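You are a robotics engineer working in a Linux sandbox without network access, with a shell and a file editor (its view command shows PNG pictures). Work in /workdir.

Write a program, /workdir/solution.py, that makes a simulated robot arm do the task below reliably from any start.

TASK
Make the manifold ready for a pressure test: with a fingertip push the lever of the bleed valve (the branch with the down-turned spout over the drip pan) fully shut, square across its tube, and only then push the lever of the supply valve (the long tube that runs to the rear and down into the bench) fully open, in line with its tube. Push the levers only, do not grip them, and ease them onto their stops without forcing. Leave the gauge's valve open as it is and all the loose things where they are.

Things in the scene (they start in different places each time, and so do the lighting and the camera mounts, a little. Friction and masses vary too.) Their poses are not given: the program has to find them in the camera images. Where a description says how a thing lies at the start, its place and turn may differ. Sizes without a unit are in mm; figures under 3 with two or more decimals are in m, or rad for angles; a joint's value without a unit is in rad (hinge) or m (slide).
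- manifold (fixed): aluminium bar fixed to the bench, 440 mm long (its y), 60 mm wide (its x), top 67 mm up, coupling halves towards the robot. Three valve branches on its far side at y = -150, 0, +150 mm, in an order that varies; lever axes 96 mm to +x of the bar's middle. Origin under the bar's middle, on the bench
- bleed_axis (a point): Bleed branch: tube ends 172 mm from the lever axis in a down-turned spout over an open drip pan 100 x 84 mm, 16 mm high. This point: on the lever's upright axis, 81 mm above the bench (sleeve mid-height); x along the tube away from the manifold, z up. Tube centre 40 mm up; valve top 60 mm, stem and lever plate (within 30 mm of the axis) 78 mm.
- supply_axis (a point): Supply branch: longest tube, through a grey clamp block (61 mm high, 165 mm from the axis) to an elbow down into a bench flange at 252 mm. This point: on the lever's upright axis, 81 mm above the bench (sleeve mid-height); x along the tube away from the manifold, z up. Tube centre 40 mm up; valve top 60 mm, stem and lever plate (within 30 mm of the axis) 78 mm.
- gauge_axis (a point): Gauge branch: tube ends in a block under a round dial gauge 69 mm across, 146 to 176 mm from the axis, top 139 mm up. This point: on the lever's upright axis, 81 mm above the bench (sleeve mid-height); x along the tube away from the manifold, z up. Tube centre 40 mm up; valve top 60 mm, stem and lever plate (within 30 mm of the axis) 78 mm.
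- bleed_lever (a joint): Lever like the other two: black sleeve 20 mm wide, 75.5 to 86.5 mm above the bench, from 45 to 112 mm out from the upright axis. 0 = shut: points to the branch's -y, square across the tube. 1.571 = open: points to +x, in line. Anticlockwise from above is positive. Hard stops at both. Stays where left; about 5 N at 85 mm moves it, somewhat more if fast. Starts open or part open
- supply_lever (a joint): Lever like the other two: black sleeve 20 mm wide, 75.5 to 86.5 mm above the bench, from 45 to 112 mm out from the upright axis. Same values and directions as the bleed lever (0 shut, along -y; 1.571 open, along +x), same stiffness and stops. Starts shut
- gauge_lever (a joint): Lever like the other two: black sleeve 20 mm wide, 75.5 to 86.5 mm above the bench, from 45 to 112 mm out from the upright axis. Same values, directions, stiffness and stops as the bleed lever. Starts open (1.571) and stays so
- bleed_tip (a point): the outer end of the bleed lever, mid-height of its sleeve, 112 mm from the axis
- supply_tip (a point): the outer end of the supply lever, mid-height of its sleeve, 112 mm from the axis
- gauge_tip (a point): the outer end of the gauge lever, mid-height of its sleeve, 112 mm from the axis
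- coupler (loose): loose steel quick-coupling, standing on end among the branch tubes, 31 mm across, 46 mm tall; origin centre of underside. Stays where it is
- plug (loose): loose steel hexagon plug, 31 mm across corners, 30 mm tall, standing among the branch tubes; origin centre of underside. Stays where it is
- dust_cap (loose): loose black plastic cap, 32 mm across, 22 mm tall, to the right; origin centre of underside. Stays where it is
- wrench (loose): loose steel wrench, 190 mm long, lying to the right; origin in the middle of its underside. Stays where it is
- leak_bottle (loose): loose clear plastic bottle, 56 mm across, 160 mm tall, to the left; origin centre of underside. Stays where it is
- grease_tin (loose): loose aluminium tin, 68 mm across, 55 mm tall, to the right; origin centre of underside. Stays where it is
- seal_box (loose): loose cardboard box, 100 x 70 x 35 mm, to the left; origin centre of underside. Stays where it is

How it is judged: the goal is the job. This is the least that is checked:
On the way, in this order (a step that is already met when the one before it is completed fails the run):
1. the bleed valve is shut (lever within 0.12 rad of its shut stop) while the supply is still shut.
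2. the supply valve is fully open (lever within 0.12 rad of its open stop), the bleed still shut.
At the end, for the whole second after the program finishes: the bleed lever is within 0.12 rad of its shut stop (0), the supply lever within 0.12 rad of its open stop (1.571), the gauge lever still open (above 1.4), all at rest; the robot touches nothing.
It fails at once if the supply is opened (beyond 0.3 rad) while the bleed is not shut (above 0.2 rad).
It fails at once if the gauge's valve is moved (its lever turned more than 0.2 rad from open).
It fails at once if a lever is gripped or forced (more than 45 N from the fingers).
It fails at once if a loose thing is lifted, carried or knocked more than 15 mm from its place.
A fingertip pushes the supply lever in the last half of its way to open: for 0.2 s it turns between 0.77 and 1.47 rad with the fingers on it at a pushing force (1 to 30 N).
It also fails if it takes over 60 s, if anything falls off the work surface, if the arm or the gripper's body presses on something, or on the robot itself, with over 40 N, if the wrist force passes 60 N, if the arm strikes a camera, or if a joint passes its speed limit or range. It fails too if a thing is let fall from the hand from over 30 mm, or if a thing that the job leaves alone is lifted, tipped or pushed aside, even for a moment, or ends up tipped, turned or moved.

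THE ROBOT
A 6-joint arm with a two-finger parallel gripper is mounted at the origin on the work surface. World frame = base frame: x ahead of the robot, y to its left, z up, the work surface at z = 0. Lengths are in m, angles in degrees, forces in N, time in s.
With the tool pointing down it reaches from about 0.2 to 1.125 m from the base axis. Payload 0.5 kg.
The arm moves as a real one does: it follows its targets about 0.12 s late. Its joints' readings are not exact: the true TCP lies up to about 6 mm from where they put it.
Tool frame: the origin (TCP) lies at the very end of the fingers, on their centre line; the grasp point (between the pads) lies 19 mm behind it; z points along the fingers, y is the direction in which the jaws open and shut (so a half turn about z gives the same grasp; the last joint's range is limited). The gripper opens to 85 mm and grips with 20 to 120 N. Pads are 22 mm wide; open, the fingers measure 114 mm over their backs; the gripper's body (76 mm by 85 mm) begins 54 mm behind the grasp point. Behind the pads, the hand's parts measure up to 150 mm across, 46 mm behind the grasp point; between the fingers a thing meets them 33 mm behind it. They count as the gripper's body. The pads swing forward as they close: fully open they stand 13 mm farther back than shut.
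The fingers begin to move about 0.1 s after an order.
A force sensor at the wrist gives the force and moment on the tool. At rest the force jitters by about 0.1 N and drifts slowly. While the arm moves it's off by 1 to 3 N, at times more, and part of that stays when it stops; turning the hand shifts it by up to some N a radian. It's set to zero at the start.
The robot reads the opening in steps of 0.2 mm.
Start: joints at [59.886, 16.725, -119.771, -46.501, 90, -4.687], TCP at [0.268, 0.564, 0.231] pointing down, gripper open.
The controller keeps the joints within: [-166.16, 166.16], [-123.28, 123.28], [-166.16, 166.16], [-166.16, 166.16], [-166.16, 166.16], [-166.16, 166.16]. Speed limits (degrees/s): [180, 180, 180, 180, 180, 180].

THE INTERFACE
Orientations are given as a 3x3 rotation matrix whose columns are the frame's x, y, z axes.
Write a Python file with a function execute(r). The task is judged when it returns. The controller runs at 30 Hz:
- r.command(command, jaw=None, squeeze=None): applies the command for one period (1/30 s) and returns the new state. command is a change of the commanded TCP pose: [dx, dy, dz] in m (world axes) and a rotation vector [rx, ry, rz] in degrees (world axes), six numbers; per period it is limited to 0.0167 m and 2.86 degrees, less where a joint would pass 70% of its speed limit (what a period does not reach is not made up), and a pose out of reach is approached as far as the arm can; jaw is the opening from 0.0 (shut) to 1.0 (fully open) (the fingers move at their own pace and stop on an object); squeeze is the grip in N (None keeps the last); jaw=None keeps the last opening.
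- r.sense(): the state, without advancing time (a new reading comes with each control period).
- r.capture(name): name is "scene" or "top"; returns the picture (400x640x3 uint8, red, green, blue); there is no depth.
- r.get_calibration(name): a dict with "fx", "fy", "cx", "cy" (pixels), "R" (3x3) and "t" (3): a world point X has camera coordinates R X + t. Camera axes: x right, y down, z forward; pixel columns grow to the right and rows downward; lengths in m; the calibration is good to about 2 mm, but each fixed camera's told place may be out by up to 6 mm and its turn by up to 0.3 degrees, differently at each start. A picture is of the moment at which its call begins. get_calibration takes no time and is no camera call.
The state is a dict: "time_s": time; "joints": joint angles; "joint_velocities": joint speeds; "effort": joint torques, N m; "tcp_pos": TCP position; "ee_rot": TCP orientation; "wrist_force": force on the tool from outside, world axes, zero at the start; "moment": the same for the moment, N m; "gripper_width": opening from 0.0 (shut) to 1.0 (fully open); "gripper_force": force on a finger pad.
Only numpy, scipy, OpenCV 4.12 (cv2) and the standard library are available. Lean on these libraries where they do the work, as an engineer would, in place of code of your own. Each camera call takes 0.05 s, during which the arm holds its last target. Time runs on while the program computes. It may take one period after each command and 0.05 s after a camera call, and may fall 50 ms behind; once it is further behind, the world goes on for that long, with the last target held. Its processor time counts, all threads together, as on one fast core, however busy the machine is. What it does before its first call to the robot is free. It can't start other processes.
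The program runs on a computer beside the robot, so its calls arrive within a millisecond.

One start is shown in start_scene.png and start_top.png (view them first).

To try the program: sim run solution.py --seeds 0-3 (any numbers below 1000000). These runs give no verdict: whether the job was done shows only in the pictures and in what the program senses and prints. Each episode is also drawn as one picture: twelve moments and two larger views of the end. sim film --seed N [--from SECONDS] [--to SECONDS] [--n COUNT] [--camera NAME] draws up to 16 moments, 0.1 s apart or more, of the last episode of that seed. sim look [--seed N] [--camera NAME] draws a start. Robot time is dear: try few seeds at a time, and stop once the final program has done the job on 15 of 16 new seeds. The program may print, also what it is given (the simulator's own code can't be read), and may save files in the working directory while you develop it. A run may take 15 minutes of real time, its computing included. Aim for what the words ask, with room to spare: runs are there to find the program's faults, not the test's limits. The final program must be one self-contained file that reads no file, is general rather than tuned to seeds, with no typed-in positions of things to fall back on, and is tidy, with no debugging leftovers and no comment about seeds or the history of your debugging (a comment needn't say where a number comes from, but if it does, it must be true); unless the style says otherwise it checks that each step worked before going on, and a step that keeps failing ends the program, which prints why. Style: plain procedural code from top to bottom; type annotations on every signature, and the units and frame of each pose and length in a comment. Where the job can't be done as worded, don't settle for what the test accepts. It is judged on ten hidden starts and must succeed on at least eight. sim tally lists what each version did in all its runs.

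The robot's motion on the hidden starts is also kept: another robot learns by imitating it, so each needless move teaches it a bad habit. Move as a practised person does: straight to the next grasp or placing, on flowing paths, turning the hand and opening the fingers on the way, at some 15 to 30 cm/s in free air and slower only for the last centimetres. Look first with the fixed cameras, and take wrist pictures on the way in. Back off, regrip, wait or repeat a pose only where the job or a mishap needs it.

View /workdir/start_scene.png

View /workdir/start_top.png

```bash
cd /workdir; ls -la; sim --help; sim run --help; sim look --help; sim film --help; python3 -c "import cv2,scipy;print(cv2.__version__,scipy.__version__)"; nproc
```

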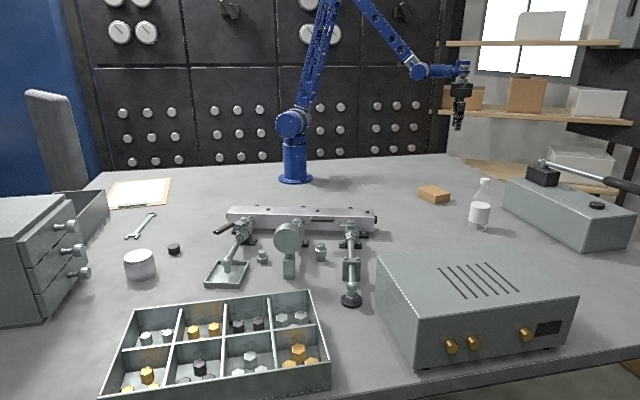

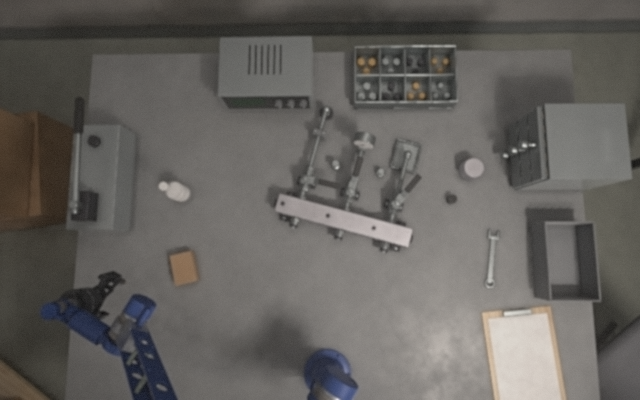

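```text
total 660
drwxr-xr-x  3 agent agent   4096 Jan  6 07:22 .
drwxr-xr-x 23 root  root    4096 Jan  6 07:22 ..
drwxr-xr-x  2 agent agent   4096 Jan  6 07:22 pics
-rw-r--r--  1 agent agent 363614 Jan  1  1970 start_scene.png
-rw-r--r--  1 agent agent 298633 Jan  1  1970 start_top.png
usage: sim [-h] {run,look,film,tally} ...

positional arguments:
  {run,look,film,tally}

options:
  -h, --help            show this help message and exit
usage: sim run [-h] [--seeds SEEDS] [--film] program

positional arguments:
  program

options:
  -h, --help     show this help message and exit
  --seeds SEEDS
  --film
usage: sim look [-h] [--seed SEED] [--camera CAMERA]

options:
  -h, --help       show this help message and exit
  --seed SEED
  --camera CAMERA
usage: sim film [-h] [--seed SEED] [--from START] [--to STOP] [--n N]
                [--camera CAMERA]

options:
  -h, --help       show this help message and exit
  --seed SEED
  --from START
  --to STOP
  --n N
  --camera CAMERA
4.12.0 1.16.1
4
```

```bash
cd /workdir; mkdir -p data; cat > grab.py <<'E'
import numpy as np, pickle, time, os
def execute(r):
    d={n:(r.capture(n),r.get_calibration(n)) for n in('top','scene')}
    d['top2']=r.capture('top'); d['state']=r.sense()
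    print(d['state'], d['top'][1], d['scene'][1])
    pickle.dump(d,open('data/g%d.pkl'%time.time_ns(),'wb'))
E
time sim run grab.py --seeds 0-7; ls data pics
```

```text
seed 0: ran (1.45 s)
  peaks (forces smoothed over 0.04 s; joint_speed as a share of its limit): {'wrist_N': 0.05, 'joint_speed': 0.0}
  printed:
    {'time_s': 0.15, 'joints': array([  59.88543818,   16.76955487, -119.84858804,  -46.47055985,
             90.00004186,   -4.68650798]), 'joint_velocities': array([ 0.00362625, -0.01230421, -0.05414631,  0.11442165,  0.03350915,
           -0.00641994]), 'effort': array([  0.09160884, -17.33172992,   9.22230378,  -1.73426314,
            -0.02035388,  -0.03569234]), 'tcp_pos': array([0.26793191, 0.5637441 , 0.23014505]), 'ee_rot': array([[ 4.29375725e-01,  9.03125027e-01, -1.29299349e-03],
           [ 9.03122304e-01, -4.29377620e-01, -2.22776868e-03],
           [-2.56713612e-03, -2.11181466e-04, -9.99996683e-01]]), 'wrist_force': array([ 0.02930862,  0.04910091, -0.01722428]), 'moment': array([ 0.00589222, -0.00312252, -0.00248215]), 'gripper_force': 0.0, 'gripper_width': 1.0000936768149882} {'fx': 369.19333185995373, 'fy': 369.19333185995373, 'cx': 319.29133198340384, 'cy': 205.14929650019758, 'R': array([[-0.00734066, -0.99997108,  0.00198815],
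           [-0.99422302,  0.00708553, -0.10709988],
           [ 0.10708269, -0.00276285, -0.99424628]]), 't': array([2.15439577e-05, 5.26351302e-01, 1.16101285e+00])} {'fx': 371.4872991154775, 'fy': 371.4872991154775, 'cx': 318.6833415648979, 'cy': 200.38847385662254, 'R': array([[ 0.19371589,  0.98103984,  0.00591576],
           [ 0.40689787, -0.07485615, -0.91040139],
           [-0.89269719,  0.17876632, -0.41368384]]), 't': array([-0.11027742, -0.14111577,  1.57137411])}
seed 1: ran (1.45 s)
  peaks (forces smoothed over 0.04 s; joint_speed as a share of its limit): {'wrist_N': 0.05, 'joint_speed': 0.0}
  printed:
    {'time_s': 0.15, 'joints': array([  59.88551916,   16.76958818, -119.84879337,  -46.47052035,
             89.99978776,   -4.68683199]), 'joint_velocities': array([-0.03307969, -0.01930342, -0.02232995,  0.06660753, -0.0131682 ,
            0.03209656]), 'effort': array([-5.62681265e-02, -1.74083271e+01,  9.30610048e+00, -1.73001235e+00,
            9.44945296e-03,  6.58689366e-02]), 'tcp_pos': array([0.26793086, 0.56374218, 0.23014293]), 'ee_rot': array([[ 4.29369335e-01,  9.03128068e-01, -1.29158967e-03],
           [ 9.03125328e-01, -4.29371227e-01, -2.23419479e-03],
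           [-2.57233547e-03, -2.07172613e-04, -9.99996670e-01]]), 'wrist_force': array([-0.01249608,  0.04845448,  0.03762637]), 'moment': array([-0.00225703,  0.00252612, -0.00225552]), 'gripper_force': 0.0, 'gripper_width': 1.0000936768149882} {'fx': 369.19333185995373, 'fy': 369.19333185995373, 'cx': 319.29133198340384, 'cy': 205.14929650019758, 'R': array([[-2.00652375e-02, -9.99793892e-01, -3.09186076e-03],
           [-9.92996186e-01,  2.02887518e-02, -1.16391326e-01],
           [ 1.16430067e-01,  7.34786341e-04, -9.93198620e-01]]), 't': array([0.02153317, 0.52197083, 1.17896335])} {'fx': 371.4872991154775, 'fy': 371.4872991154775, 'cx': 318.6833415648979, 'cy': 200.38847385662254, 'R': array([[ 0.22041088,  0.97536461,  0.00910664],
           [ 0.37965837, -0.07718694, -0.92190113],
           [-0.89848682,  0.20665445, -0.38731818]]), 't': array([-0.13191379, -0.1332719 ,  1.56336611])}
seed 2: ran (1.45 s)
  peaks (forces smoothed over 0.04 s; joint_speed as a share of its limit): {'wrist_N': 0.05, 'joint_speed': 0.0}
  printed:
    {'time_s': 0.15, 'joints': array([  59.88561916,   16.76981412, -119.84873828,  -46.47068266,
             90.00003857,   -4.68669478]), 'joint_velocities': array([-0.03932712, -0.00237201,  0.01364973,  0.10388751,  0.05335613,
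           -0.00336568]), 'effort': array([ -0.04525782, -17.46323424,   9.25369378,  -1.78568338,
            -0.0292281 ,  -0.07412197]), 'tcp_pos': array([0.26792962, 0.56374405, 0.23014134]), 'ee_rot': array([[ 4.29369921e-01,  9.03127783e-01, -1.29544700e-03],
           [ 9.03125049e-01, -4.29371823e-01, -2.23212956e-03],
           [-2.57212666e-03, -2.11541344e-04, -9.99996670e-01]]), 'wrist_force': array([-0.06212793,  0.00412204, -0.00748512]), 'moment': array([ 0.00118606,  0.00183385, -0.00453726]), 'gripper_force': 0.0, 'gripper_width': 1.0000936768149882} {'fx': 369.19333185995373, 'fy': 369.19333185995373, 'cx': 319.29133198340384, 'cy': 205.14929650019758, 'R': array([[ 0.01454126, -0.99954631,  0.0263765 ],
           [-0.9936109 , -0.01739752, -0.11151104],
           [ 0.11191934, -0.02458647, -0.99341309]]), 't': array([-0.01132772,  0.52881697,  1.18561545])} {'fx': 371.4872991154775, 'fy': 371.4872991154775, 'cx': 318.6833415648979, 'cy': 200.38847385662254, 'R': array([[ 0.18399864,  0.9826912 , -0.0215061 ],
           [ 0.39728628, -0.0943649 , -0.91283015],
           [-0.89905957,  0.15941543, -0.40777275]]), 't': array([-0.09116675, -0.14926328,  1.58474145])}
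seed 3: ran (1.45 s)
  peaks (forces smoothed over 0.04 s; joint_speed as a share of its limit): {'wrist_N': 0.05, 'joint_speed': 0.0}
  printed:
    {'time_s': 0.15, 'joints': array([  59.88555659,   16.76980864, -119.84869047,  -46.47065007,
             90.00017574,   -4.68699905]), 'joint_velocities': array([-0.03701701,  0.03063317,  0.00375758,  0.10809154,  0.06898561,
           -0.02156537]), 'effort': array([-4.65794820e-02, -1.74281040e+01,  9.26752207e+00, -1.81461256e+00,
            2.83932612e-03,  2.35320714e-02]), 'tcp_pos': array([0.26792996, 0.5637443 , 0.2301417 ]), 'ee_rot': array([[ 4.29366112e-01,  9.03129591e-01, -1.29733912e-03],
           [ 9.03126862e-01, -4.29368019e-01, -2.23061432e-03],
           [-2.57156973e-03, -2.13911613e-04, -9.99996671e-01]]), 'wrist_force': array([-0.04710668, -0.02530163, -0.00281536]), 'moment': array([-0.00242585, -0.00726841,  0.00255215]), 'gripper_force': 0.0, 'gripper_width': 1.0000936768149882} {'fx': 369.19333185995373, 'fy': 369.19333185995373, 'cx': 319.29133198340384, 'cy': 205.14929650019758, 'R': array([[ 0.02336001, -0.99969322, -0.00823237],
           [-0.99638646, -0.02260854, -0.08187109],
           [ 0.08165985,  0.01011513, -0.99660893]]), 't': array([0.01093502, 0.50605894, 1.20053344])} {'fx': 371.4872991154775, 'fy': 371.4872991154775, 'cx': 318.6833415648979, 'cy': 200.38847385662254, 'R': array([[ 0.19354218,  0.98106875, -0.0067472 ],
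           [ 0.40140344, -0.08545915, -0.9119057 ],
           [-0.8952188 ,  0.17378387, -0.41034432]]), 't': array([-0.09796787, -0.15418008,  1.58534011])}
seed 4: ran (1.45 s)
  peaks (forces smoothed over 0.04 s; joint_speed as a share of its limit): {'wrist_N': 0.05, 'joint_speed': 0.0}
  printed:
    {'time_s': 0.15, 'joints': array([  59.8857476 ,   16.76956922, -119.84872708,  -46.47061451,
             90.00012394,   -4.68681027]), 'joint_velocities': array([0.03817356, 0.01297082, 0.04337051, 0.08233088, 0.04382342,
           0.01973787]), 'effort': array([ 2.96194149e-02, -1.73912839e+01,  9.31479947e+00, -1.71412309e+00,
            4.16651150e-03,  2.60750694e-02]), 'tcp_pos': array([0.26792803, 0.56374472, 0.23014391]), 'ee_rot': array([[ 4.29366081e-01,  9.03129609e-01, -1.29508518e-03],
           [ 9.03126885e-01, -4.29367981e-01, -2.22854743e-03],
           [-2.56873528e-03, -2.12763571e-04, -9.99996678e-01]]), 'wrist_force': array([ 0.1116936 , -0.08164047,  0.12866861]), 'moment': array([ 0.00216454, -0.00125069,  0.00296114]), 'gripper_force': 0.0, 'gripper_width': 1.0000936768149882} {'fx': 369.19333185995373, 'fy': 369.19333185995373, 'cx': 319.29133198340384, 'cy': 205.14929650019758, 'R': array([[ 0.01198506, -0.99982327, -0.01448385],
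           [-0.99279286, -0.01017096, -0.11941058],
           [ 0.11924216,  0.01581061, -0.99273931]]), 't': array([0.010275  , 0.52723893, 1.18061847])} {'fx': 371.4872991154775, 'fy': 371.4872991154775, 'cx': 318.6833415648979, 'cy': 200.38847385662254, 'R': array([[ 0.19390426,  0.98097467, -0.00947805],
           [ 0.37979705, -0.08397355, -0.92125059],
           [-0.9045194 ,  0.17503468, -0.38885412]]), 't': array([-0.12127653, -0.11402629,  1.58186111])}
seed 5: ran (1.45 s)
  peaks (forces smoothed over 0.04 s; joint_speed as a share of its limit): {'wrist_N': 0.05, 'joint_speed': 0.0}
  printed:
    {'time_s': 0.15, 'joints': array([  59.8856344 ,   16.7694927 , -119.84879584,  -46.47072394,
             90.00020561,   -4.68709051]), 'joint_velocities': array([ 0.0069925 , -0.00596549, -0.01649168,  0.14937522,  0.07470368,
           -0.00822801]), 'effort': array([-4.18877421e-03, -1.74285148e+01,  9.27778860e+00, -1.78192807e+00,
           -3.91922621e-02,  8.34382224e-03]), 'tcp_pos': array([0.26792877, 0.56374414, 0.23014447]), 'ee_rot': array([[ 4.29363450e-01,  9.03130860e-01, -1.29529643e-03],
           [ 9.03128142e-01, -4.29365351e-01, -2.22606044e-03],
           [-2.56657928e-03, -2.14029664e-04, -9.99996683e-01]]), 'wrist_force': array([-0.04070395, -0.11352126,  0.06097374]), 'moment': array([-0.00560632, -0.00345961, -0.00122717]), 'gripper_force': 0.0, 'gripper_width': 1.0000936768149882} {'fx': 369.19333185995373, 'fy': 369.19333185995373, 'cx': 319.29133198340384, 'cy': 205.14929650019758, 'R': array([[-0.01616747, -0.99972125,  0.01720556],
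           [-0.99461601,  0.01431852, -0.10263517],
           [ 0.10236021, -0.01877228, -0.99457025]]), 't': array([0.00719839, 0.5145173 , 1.17653049])} {'fx': 371.4872991154775, 'fy': 371.4872991154775, 'cx': 318.6833415648979, 'cy': 200.38847385662254, 'R': array([[ 0.19410422,  0.98078838,  0.01943478],
           [ 0.39402873, -0.05980702, -0.91715019],
           [-0.89836791,  0.18568058, -0.3980676 ]]), 't': array([-0.106943  , -0.1319476 ,  1.57521864])}
seed 6: ran (1.45 s)
  peaks (forces smoothed over 0.04 s; joint_speed as a share of its limit): {'wrist_N': 0.05, 'joint_speed': 0.0}
  printed:
    {'time_s': 0.15, 'joints': array([  59.88555213,   16.76962244, -119.84889473,  -46.47054398,
             90.0002063 ,   -4.68662377]), 'joint_velocities': array([-0.03754477,  0.03661784, -0.05138586,  0.12832485,  0.00341102,
            0.00478075]), 'effort': array([ 1.54919304e-02, -1.74944900e+01,  9.27461517e+00, -1.75143845e+00,
           -3.02450335e-02, -1.05367645e-02]), 'tcp_pos': array([0.26792876, 0.56374235, 0.2301418 ]), 'ee_rot': array([[ 4.29372095e-01,  9.03126745e-01, -1.29888791e-03],
           [ 9.03124011e-01, -4.29374006e-01, -2.23222114e-03],
           [-2.57368732e-03, -2.14603395e-04, -9.99996665e-01]]), 'wrist_force': array([ 0.02488734, -0.03453777, -0.02245333]), 'moment': array([-0.00611183, -0.00200134,  0.00061637]), 'gripper_force': 0.0, 'gripper_width': 1.0000936768149882} {'fx': 369.19333185995373, 'fy': 369.19333185995373, 'cx': 319.29133198340384, 'cy': 205.14929650019758, 'R': array([[ 0.01270657, -0.9999154 ,  0.00277974],
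           [-0.99577644, -0.01290667, -0.09089938],
           [ 0.09092757, -0.00161298, -0.9958562 ]]), 't': array([-0.01280686,  0.52815265,  1.18208883])} {'fx': 371.4872991154775, 'fy': 371.4872991154775, 'cx': 318.6833415648979, 'cy': 200.38847385662254, 'R': array([[ 0.20760424,  0.97820793,  0.00311981],
           [ 0.39911175, -0.08179052, -0.91324702],
           [-0.8930903 ,  0.1908391 , -0.40739434]]), 't': array([-0.12456219, -0.13731478,  1.57043734])}
seed 7: ran (1.45 s)
  peaks (forces smoothed over 0.04 s; joint_speed as a share of its limit): {'wrist_N': 0.05, 'joint_speed': 0.0}
  printed:
    {'time_s': 0.15, 'joints': array([  59.8857318 ,   16.76954313, -119.84876501,  -46.47072169,
             89.99996419,   -4.68681972]), 'joint_velocities': array([ 0.04251144,  0.02771828, -0.00635518,  0.11035061,  0.01112158,
            0.03330768]), 'effort': array([-5.57789367e-03, -1.74709581e+01,  9.28842382e+00, -1.74118292e+00,
           -4.76464099e-03, -6.56552290e-02]), 'tcp_pos': array([0.26792872, 0.56374439, 0.23014416]), 'ee_rot': array([[ 4.29366183e-01,  9.03129566e-01, -1.29183916e-03],
           [ 9.03126841e-01, -4.29368075e-01, -2.22850652e-03],
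           [-2.56730462e-03, -2.09849284e-04, -9.99996682e-01]]), 'wrist_force': array([ 0.03752662, -0.05301251, -0.1076838 ]), 'moment': array([ 0.00139772, -0.00221129,  0.01059195]), 'gripper_force': 0.0, 'gripper_width': 1.0000936768149882} {'fx': 369.19333185995373, 'fy': 369.19333185995373, 'cx': 319.29133198340384, 'cy': 205.14929650019758, 'R': array([[ 0.02974782, -0.9994687 , -0.01331823],
           [-0.99239152, -0.02793934, -0.11991024],
           [ 0.11947443,  0.01678397, -0.9926954 ]]), 't': array([0.00558402, 0.52120106, 1.16169447])} {'fx': 371.4872991154775, 'fy': 371.4872991154775, 'cx': 318.6833415648979, 'cy': 200.38847385662254, 'R': array([[ 0.21318107,  0.97668229, -0.02540722],
           [ 0.37571587, -0.10595755, -0.92065769],
           [-0.90188215,  0.1867209 , -0.38954318]]), 't': array([-0.10654194, -0.13086082,  1.55664819])}
8 run
data:
g1799220148324825652.pkl
g1799220149200520769.pkl
g1799220149404924347.pkl
g1799220149456567403.pkl
g1799220153044810308.pkl
g1799220153999893770.pkl
g1799220154327424991.pkl
g1799220154933226770.pkl

pics:

real	0m11.166s
user	0m0.033s
sys	0m0.008s
```

```bash
cd /workdir; cat > v.py <<'E'
import pickle,glob,numpy as np,cv2
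def rect(im,c,z,x0=.35,x1=.95,y0=-.4,y1=.4,s=.00125):
    xs=np.arange(x1,x0,-s);ys=np.arange(y1,y0,-s)
    X,Y=np.meshgrid(xs,ys,indexing='ij');P=np.stack([X,Y,0*X+z],-1)@c['R'].T+c['t']
    return cv2.remap(im,(c['fx']*P[...,0]/P[...,2]+c['cx']).astype('f4'),(c['fy']*P[...,1]/P[...,2]+c['cy']).astype('f4'),cv2.INTER_CUBIC)
if __name__=='__main__':
  T=[];S=[]
  for f in sorted(glob.glob('data/g*.pkl')):
    d=pickle.load(open(f,'rb'));print(f,d['top'][1]['t'])
    T.append(rect(*d['top'],.075));S.append(cv2.resize(d['scene'][0][160:330,180:420],None,fx=3,fy=3,interpolation=cv2.INTER_CUBIC))
  for n,L in(('T',T),('S',S)):
   for k in (0,4):
    cv2.imwrite(f'{n}{k}.png',np.vstack([np.hstack(L[k:k+2]),np.hstack(L[k+2:k+4])])[...,::-1])
E
python3 v.py
```

View /workdir/T0.png

View /workdir/T4.png

View /workdir/S0.png

```text
data/g1799220148324825652.pkl [2.15439577e-05 5.26351302e-01 1.16101285e+00]
data/g1799220149200520769.pkl [0.01093502 0.50605894 1.20053344]
data/g1799220149404924347.pkl [-0.01132772  0.52881697  1.18561545]
data/g1799220149456567403.pkl [0.02153317 0.52197083 1.17896335]
data/g1799220153044810308.pkl [0.010275   0.52723893 1.18061847]
data/g1799220153999893770.pkl [0.00558402 0.52120106 1.16169447]
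data/g1799220154327424991.pkl [0.00719839 0.5145173  1.17653049]
data/g1799220154933226770.pkl [-0.01280686  0.52815265  1.18208883]
```

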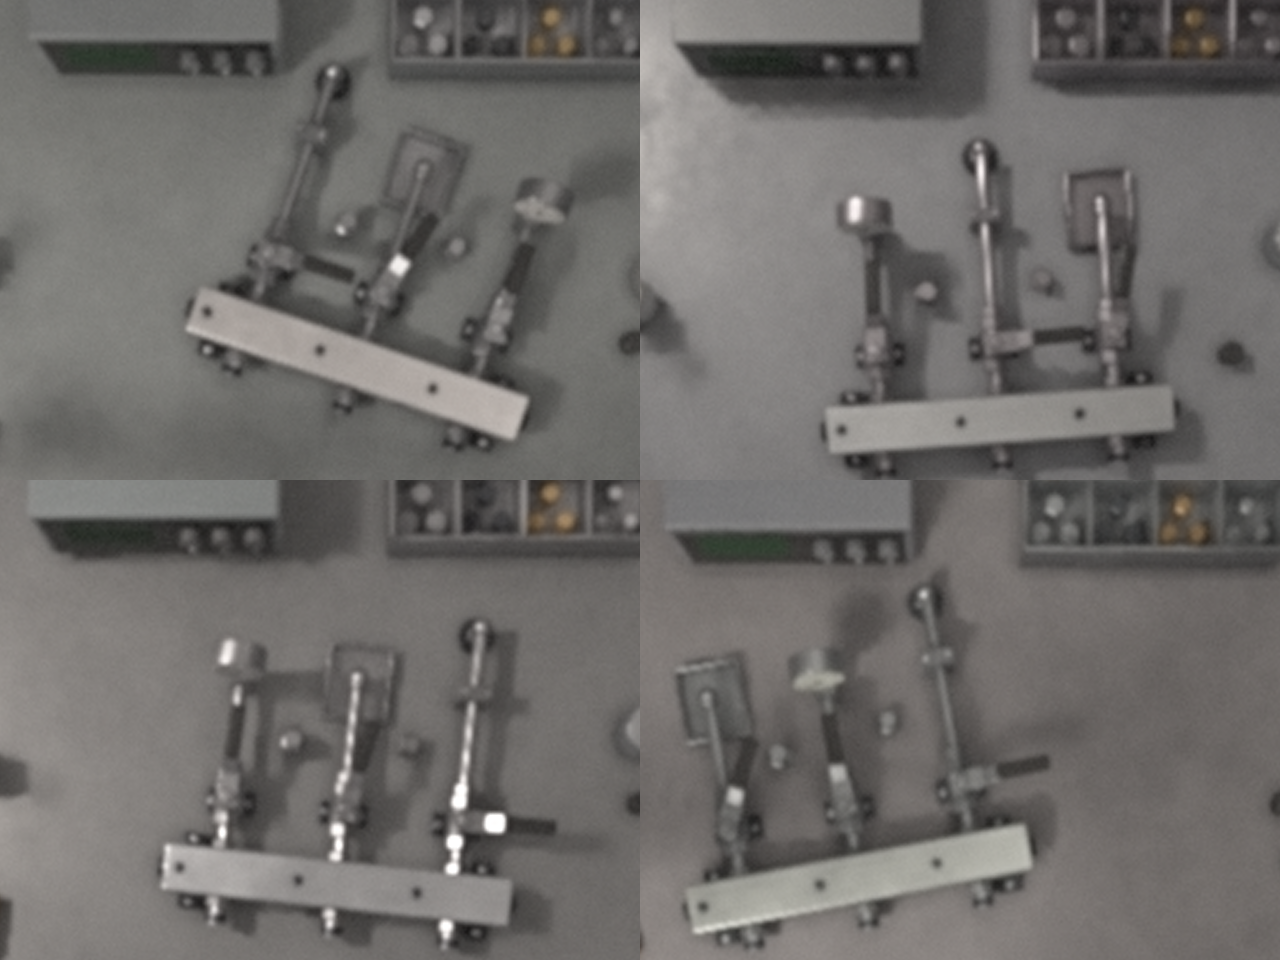

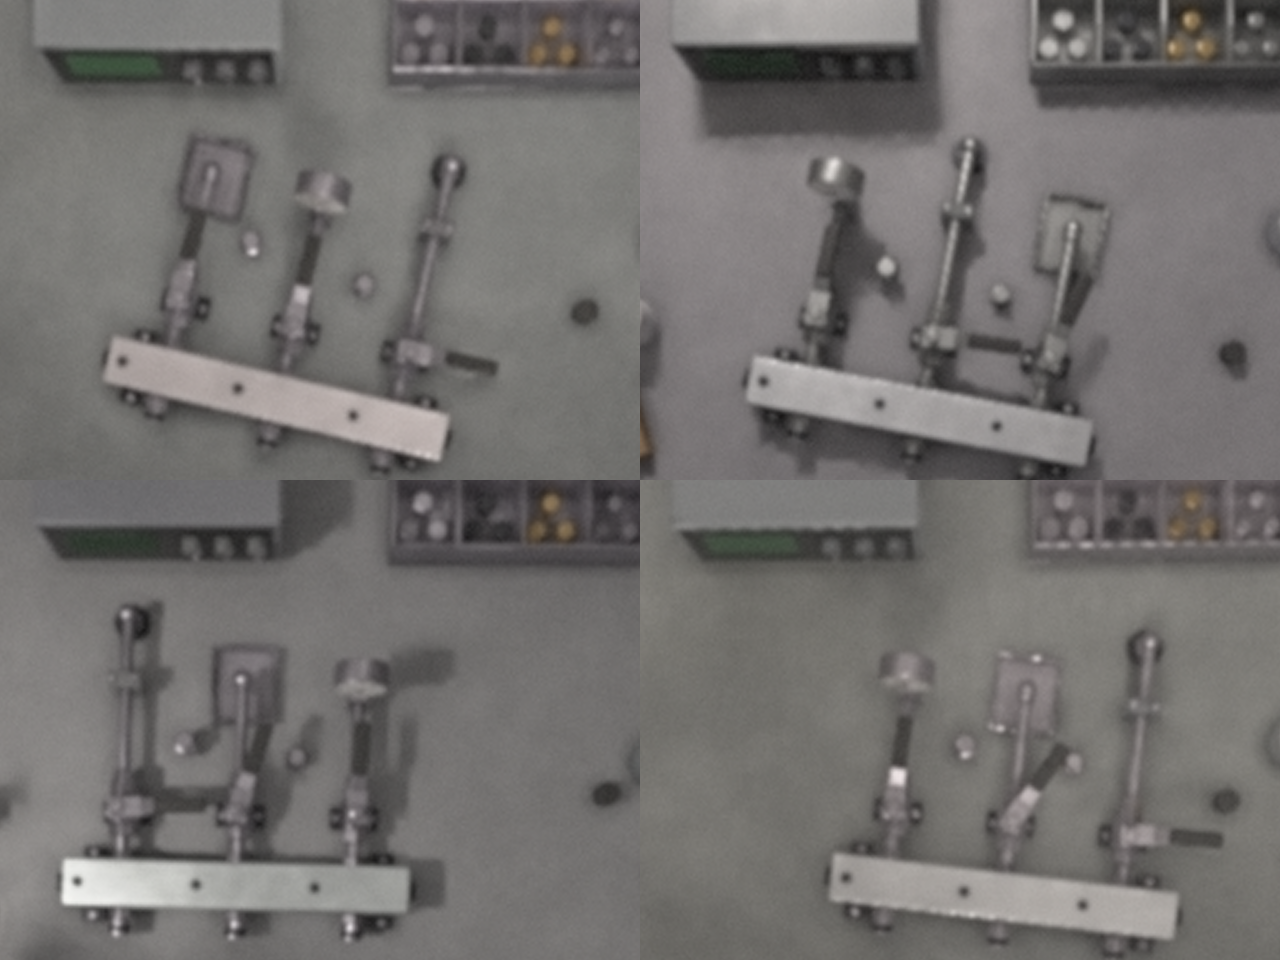

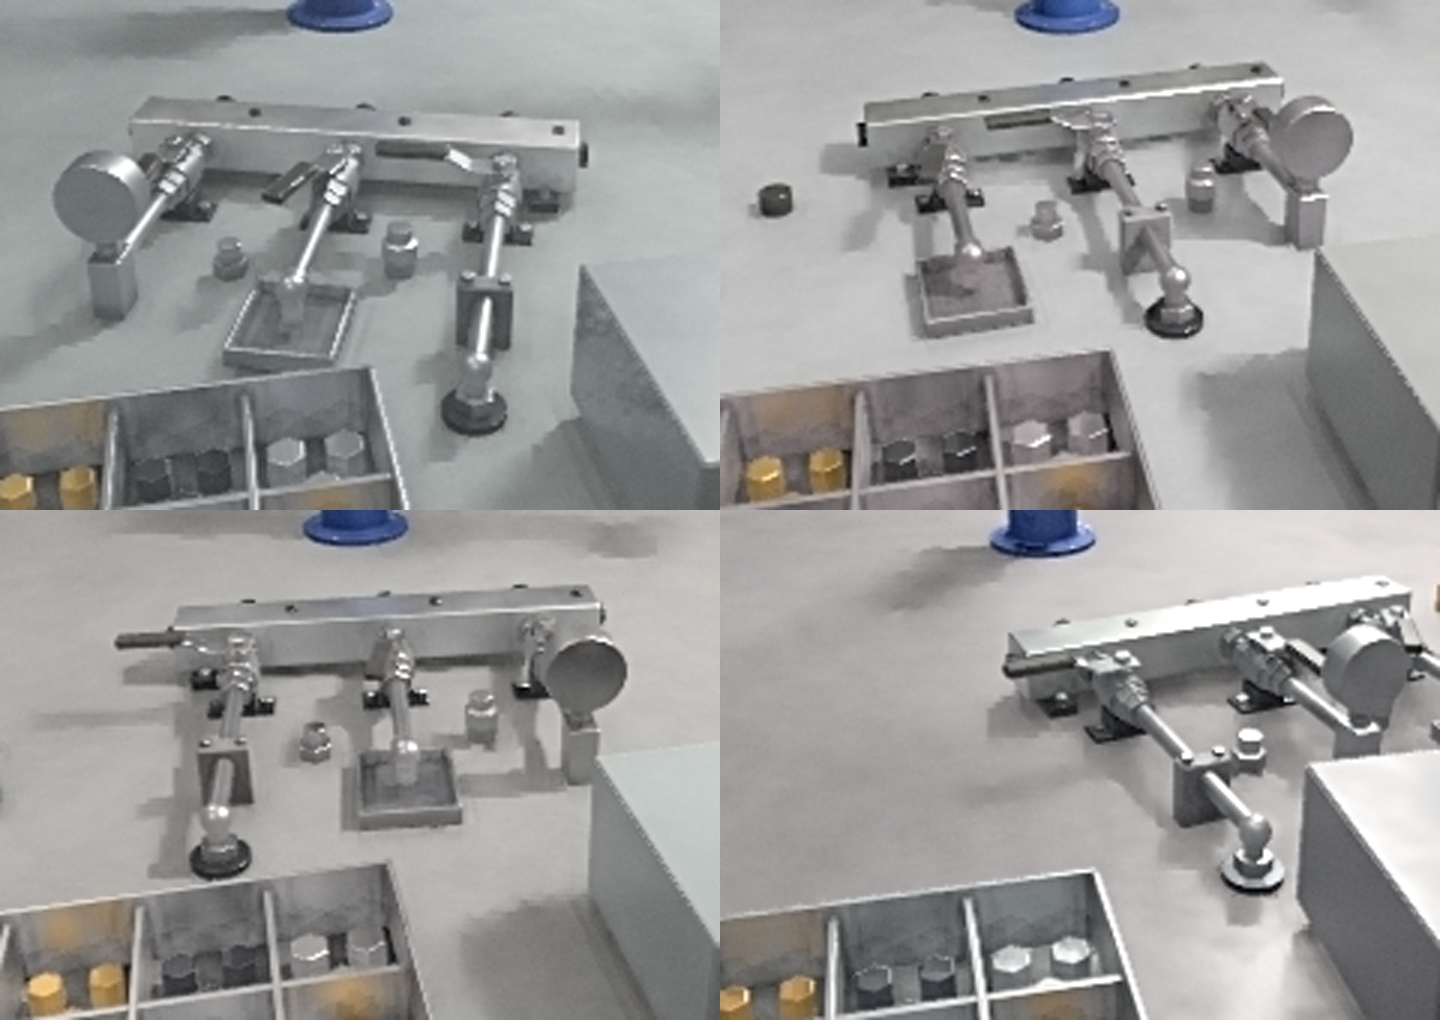

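```bash
cd /workdir; time sim look --seed 0 --camera top; ls -la pics; python3 -c "
import cv2,glob
for f in glob.glob('pics/*'): print(f,cv2.imread(f).shape)"
```

```text
picture: /workdir/pics/look_1.png
total 308
drwxr-xr-x 2 agent agent   4096 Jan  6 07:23 .
drwxr-xr-x 4 agent agent   4096 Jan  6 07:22 ..
-rw-r--r-- 1 agent agent 306446 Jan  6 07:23 look_1.png
pics/look_1.png (400, 640, 3)

real	0m0.288s
user	0m0.025s
sys	0m0.008s
```

```bash
cd /workdir; mkdir -p looks; for s in $(seq 100 179); do f=$(sim look --seed $s --camera top | awk '{print $2}'); mv $f looks/$s.png; done; ls looks | wc -l
cat > per.py <<'E'
import cv2, numpy as np, itertools
from scipy.optimize import minimize
from scipy.ndimage import map_coordinates
BAR_LENGTH,BAR_WIDTH,BAR_TOP=.44,.06,.067
def project(cal,p):
    c=p@cal['R'].T+cal['t']
    return cal['fx']*c[...,0]/c[...,2]+cal['cx'],cal['fy']*c[...,1]/c[...,2]+cal['cy']
def sample(g,cal,pose,x,y,z):
    x,y,z=np.broadcast_arrays(x,y,z)
    c,s=np.cos(pose[2]),np.sin(pose[2])
    u,v=project(cal,np.stack([pose[0]+c*x-s*y,pose[1]+s*x+c*y,z],-1))
    return map_coordinates(g,[v,u],order=1,mode='nearest')
def grey(im):
    return np.log(cv2.cvtColor(im,cv2.COLOR_RGB2GRAY).astype('f4')+10)
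def bar_contrast(g,cal,pose,d):
    al=np.linspace(-.21,.21,60);ac=np.linspace(-.024,.024,12)
    side=np.array([[-1],[1]])
    a=sample(g,cal,pose,side*(.03-d),al,BAR_TOP)-sample(g,cal,pose,side*(.03+d),al,BAR_TOP)
    b=sample(g,cal,pose,ac,side*(.22-d),BAR_TOP)-sample(g,cal,pose,ac,side*(.22+d),BAR_TOP)
    return np.tanh(a/.4).mean()+.5*np.tanh(b/.4).mean()
def find_bar(g,cal):
    s=.005
    xs=np.arange(.1,1.0,s);ys=np.arange(-.6,.6,s)
    plan=sample(g,cal,(0,0,0),xs[:,None],ys[None],BAR_TOP)
    o=np.arange(-48,49)*s
    best=(-1,)
    for yaw in np.radians(np.arange(-60,61,3)):
        c,sn=np.cos(yaw),np.sin(yaw)
        x=c*o[:,None]+sn*o[None];y=-sn*o[:,None]+c*o[None]
        inner=(abs(x)<.03)&(abs(y)<.22)
        outer=(abs(x)<.045)&(abs(y)<.235)
        k=(inner/inner.sum()-(outer&~inner)/(outer&~inner).sum()).astype('f4')
        sc=cv2.matchTemplate(plan,k,cv2.TM_CCORR)
        _,m,_,(j,i)=cv2.minMaxLoc(sc)
        if m>best[0]:best=(m,xs[i+48],ys[j+48],yaw)
    p=np.array(best[1:])
    for d in(.006,.003):
        f=minimize(lambda q:-bar_contrast(g,cal,q,d),p,method='Nelder-Mead',options=dict(initial_simplex=p+np.vstack([np.zeros(3),np.diag([.004,.006,.02])]),xatol=2e-4,fatol=1e-3))
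        p=f.x
    return p,best[0],-f.fun
def branch(bar,y):
    c,s=np.cos(bar[2]),np.sin(bar[2])
    return np.array([bar[0]+c*.096-s*y,bar[1]+s*.096+c*y,bar[2]])
E
cat > t.py <<'E'
from per import *
import pickle,glob,time
def cases():
    L=[pickle.load(open(f,'rb'))['top'] for f in sorted(glob.glob('data/g*.pkl'))]
    from scipy.spatial.transform import Rotation as Ro
    cal=dict(L[0][1]);cal['R']=Ro.from_matrix([c['R'] for _,c in L]).mean().as_matrix();cal['t']=np.mean([c['t'] for _,c in L],0)
    return L+[(cv2.imread(f)[...,::-1].copy(),cal) for f in sorted(glob.glob('looks/*.png'))]
if __name__=='__main__':
  T=[]
  for i,(im,cal) in enumerate(cases()):
    t=time.process_time();g=grey(im);p,a,b=find_bar(g,cal);print(i,p.round(3),round(a,2),round(b,2),round(time.process_time()-t,2))
    x=np.arange(.39,-.06,-.002)[:,None];y=np.arange(.29,-.29,-.002)[None]
    v=np.stack([sample(im[...,k].astype('f4'),cal,p,x,y,.067) for k in(2,1,0)],-1).astype('u1').copy()
    for X in(.03,-.03):
      for Y in(.22,-.22):cv2.circle(v,(int((.29-Y)/.002),int((.39-X)/.002)),1,(0,0,255),-1)
    cv2.putText(v,str(i),(3,14),0,.5,(0,255,255));T.append(v)
  T+= [0*T[0]]*2
  for k in range(3):cv2.imwrite(f'M{k}.png',np.vstack([np.hstack(T[k*30+j*6:k*30+j*6+6]) for j in range(5)]))
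E
python3 t.py
```

View /workdir/M0.png

```text
80
0 [ 0.497 -0.047 -0.324] 0.59 1.22 0.09
1 [ 0.426 -0.05   0.068] 0.5 1.1 0.08
2 [ 0.445 -0.021 -0.107] 0.42 1.01 0.09
3 [0.453 0.127 0.194] 0.49 1.13 0.09
4 [ 0.453  0.055 -0.234] 0.49 1.15 0.09
5 [ 0.437  0.052 -0.19 ] 0.56 1.17 0.09
6 [ 0.444  0.106 -0.023] 0.52 1.21 0.08
7 [ 0.43  -0.054 -0.115] 0.48 1.12 0.08
8 [ 0.423  0.078 -0.205] 0.45 1.06 0.07
9 [ 0.486  0.024 -0.004] 0.42 1.04 0.08
10 [ 0.426  0.025 -0.092] 0.59 1.03 0.09
11 [ 0.49  -0.001  0.166] 0.55 1.19 0.08
12 [ 0.455  0.034 -0.161] 0.56 1.19 0.05
13 [0.459 0.074 0.062] 0.66 1.24 0.06
14 [ 0.462 -0.058  0.045] 0.45 1.02 0.05
15 [0.489 0.002 0.112] 0.49 0.97 0.05
16 [ 0.424  0.018 -0.153] 0.73 1.27 0.05
17 [ 0.491  0.122 -0.15 ] 0.54 1.15 0.05
18 [0.463 0.014 0.006] 0.5 1.18 0.05
19 [ 0.443 -0.04   0.136] 0.44 0.85 0.05
20 [ 0.451  0.067 -0.173] 0.46 1.07 0.05
21 [ 0.443 -0.09   0.02 ] 0.48 1.12 0.05
22 [ 0.461 -0.044  0.014] 0.44 0.99 0.05
23 [0.506 0.033 0.04 ] 0.56 1.13 0.05
24 [0.434 0.065 0.086] 0.55 1.15 0.05
25 [ 0.424 -0.042 -0.051] 0.46 1.08 0.05
26 [ 0.445  0.005 -0.063] 0.48 1.12 0.04
27 [ 0.43   0.044 -0.214] 0.65 1.24 0.05
28 [ 0.45  -0.044  0.028] 0.59 1.12 0.05
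29 [ 0.409 -0.019 -0.038] 0.5 1.12 0.05
30 [ 0.441 -0.036  0.003] 0.56 1.03 0.05
31 [ 0.455 -0.062 -0.257] 0.57 0.99 0.05
32 [0.492 0.093 0.088] 0.43 1.07 0.05
33 [ 0.49   0.035 -0.121] 0.41 1.07 0.05
34 [0.443 0.075 0.195] 0.58 1.06 0.06
35 [0.409 0.009 0.107] 0.44 1.02 0.05
36 [0.486 0.04  0.036] 0.56 1.08 0.05
37 [ 0.417 -0.056  0.044] 0.43 1.0 0.05
38 [ 0.429 -0.064 -0.076] 0.33 0.68 0.05
39 [ 0.475 -0.004 -0.249] 0.41 1.0 0.05
40 [0.399 0.028 0.097] 0.67 1.28 0.05
41 [ 0.456 -0.033  0.087] 0.23 0.65 0.09
42 [0.43  0.001 0.163] 0.47 1.1 0.05
43 [0.429 0.003 0.342] 0.44 1.1 0.05
44 [ 0.453 -0.031 -0.013] 0.46 1.15 0.06
45 [ 0.494 -0.01   0.006] 0.6 1.03 0.06
46 [0.469 0.055 0.063] 0.46 0.98 0.05
47 [ 0.428  0.007 -0.304] 0.49 0.9 0.05
48 [ 0.459  0.068 -0.011] 0.65 1.27 0.05
49 [ 0.438  0.026 -0.183] 0.46 1.13 0.05
50 [ 0.428 -0.061  0.064] 0.41 0.97 0.04
51 [ 0.423  0.046 -0.006] 0.36 0.92 0.05
52 [ 0.446 -0.035 -0.122] 0.54 1.18 0.05
53 [ 0.444 -0.03  -0.189] 0.53 1.19 0.05
54 [ 0.423 -0.013 -0.163] 0.53 1.15 0.05
55 [ 0.408  0.047 -0.036] 0.64 1.22 0.05
56 [0.414 0.031 0.078] 0.51 1.12 0.05
57 [ 0.41  -0.039  0.002] 0.62 1.24 0.05
58 [ 0.409  0.115 -0.019] 0.52 1.19 0.06
59 [ 0.426 -0.034 -0.079] 0.39 0.81 0.06
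60 [ 0.451 -0.065 -0.02 ] 0.5 1.1 0.04
61 [ 0.488 -0.002  0.006] 0.41 0.83 0.05
62 [ 0.418  0.037 -0.063] 0.49 1.13 0.05
63 [0.445 0.048 0.114] 0.68 1.25 0.05
64 [ 0.404 -0.082 -0.244] 0.53 1.06 0.05
65 [ 0.457  0.105 -0.179] 0.53 1.21 0.05
66 [0.437 0.055 0.008] 0.49 1.2 0.05
67 [ 0.451  0.059 -0.078] 0.53 0.93 0.05
68 [ 0.432  0.001 -0.01 ] 0.47 1.06 0.05
69 [ 0.451  0.076 -0.112] 0.47 0.88 0.05
70 [0.448 0.016 0.188] 0.51 1.13 0.05
71 [ 0.47  -0.109  0.09 ] 0.58 1.13 0.05
72 [ 0.453 -0.023 -0.295] 0.52 1.14 0.05
73 [0.476 0.073 0.27 ] 0.56 1.2 0.05
74 [ 0.453 -0.05  -0.214] 0.65 1.22 0.05
75 [ 0.437  0.01  -0.127] 0.54 1.15 0.05
76 [ 0.397 -0.048  0.112] 0.48 1.13 0.09
77 [0.442 0.098 0.152] 0.43 0.98 0.07
78 [0.416 0.076 0.165] 0.46 1.02 0.05
79 [ 0.425  0.072 -0.034] 0.57 1.23 0.04
80 [ 0.434  0.024 -0.184] 0.47 1.11 0.05
81 [0.405 0.078 0.035] 0.43 1.07 0.05
82 [ 0.431  0.037 -0.061] 0.54 1.16 0.05
83 [ 0.49  -0.008 -0.238] 0.56 1.13 0.05
84 [0.445 0.004 0.285] 0.51 1.17 0.05
85 [ 0.466 -0.041 -0.162] 0.48 1.02 0.05
86 [ 0.434 -0.054  0.039] 0.54 0.97 0.05
87 [ 0.423  0.104 -0.117] 0.57 1.1 0.05
```

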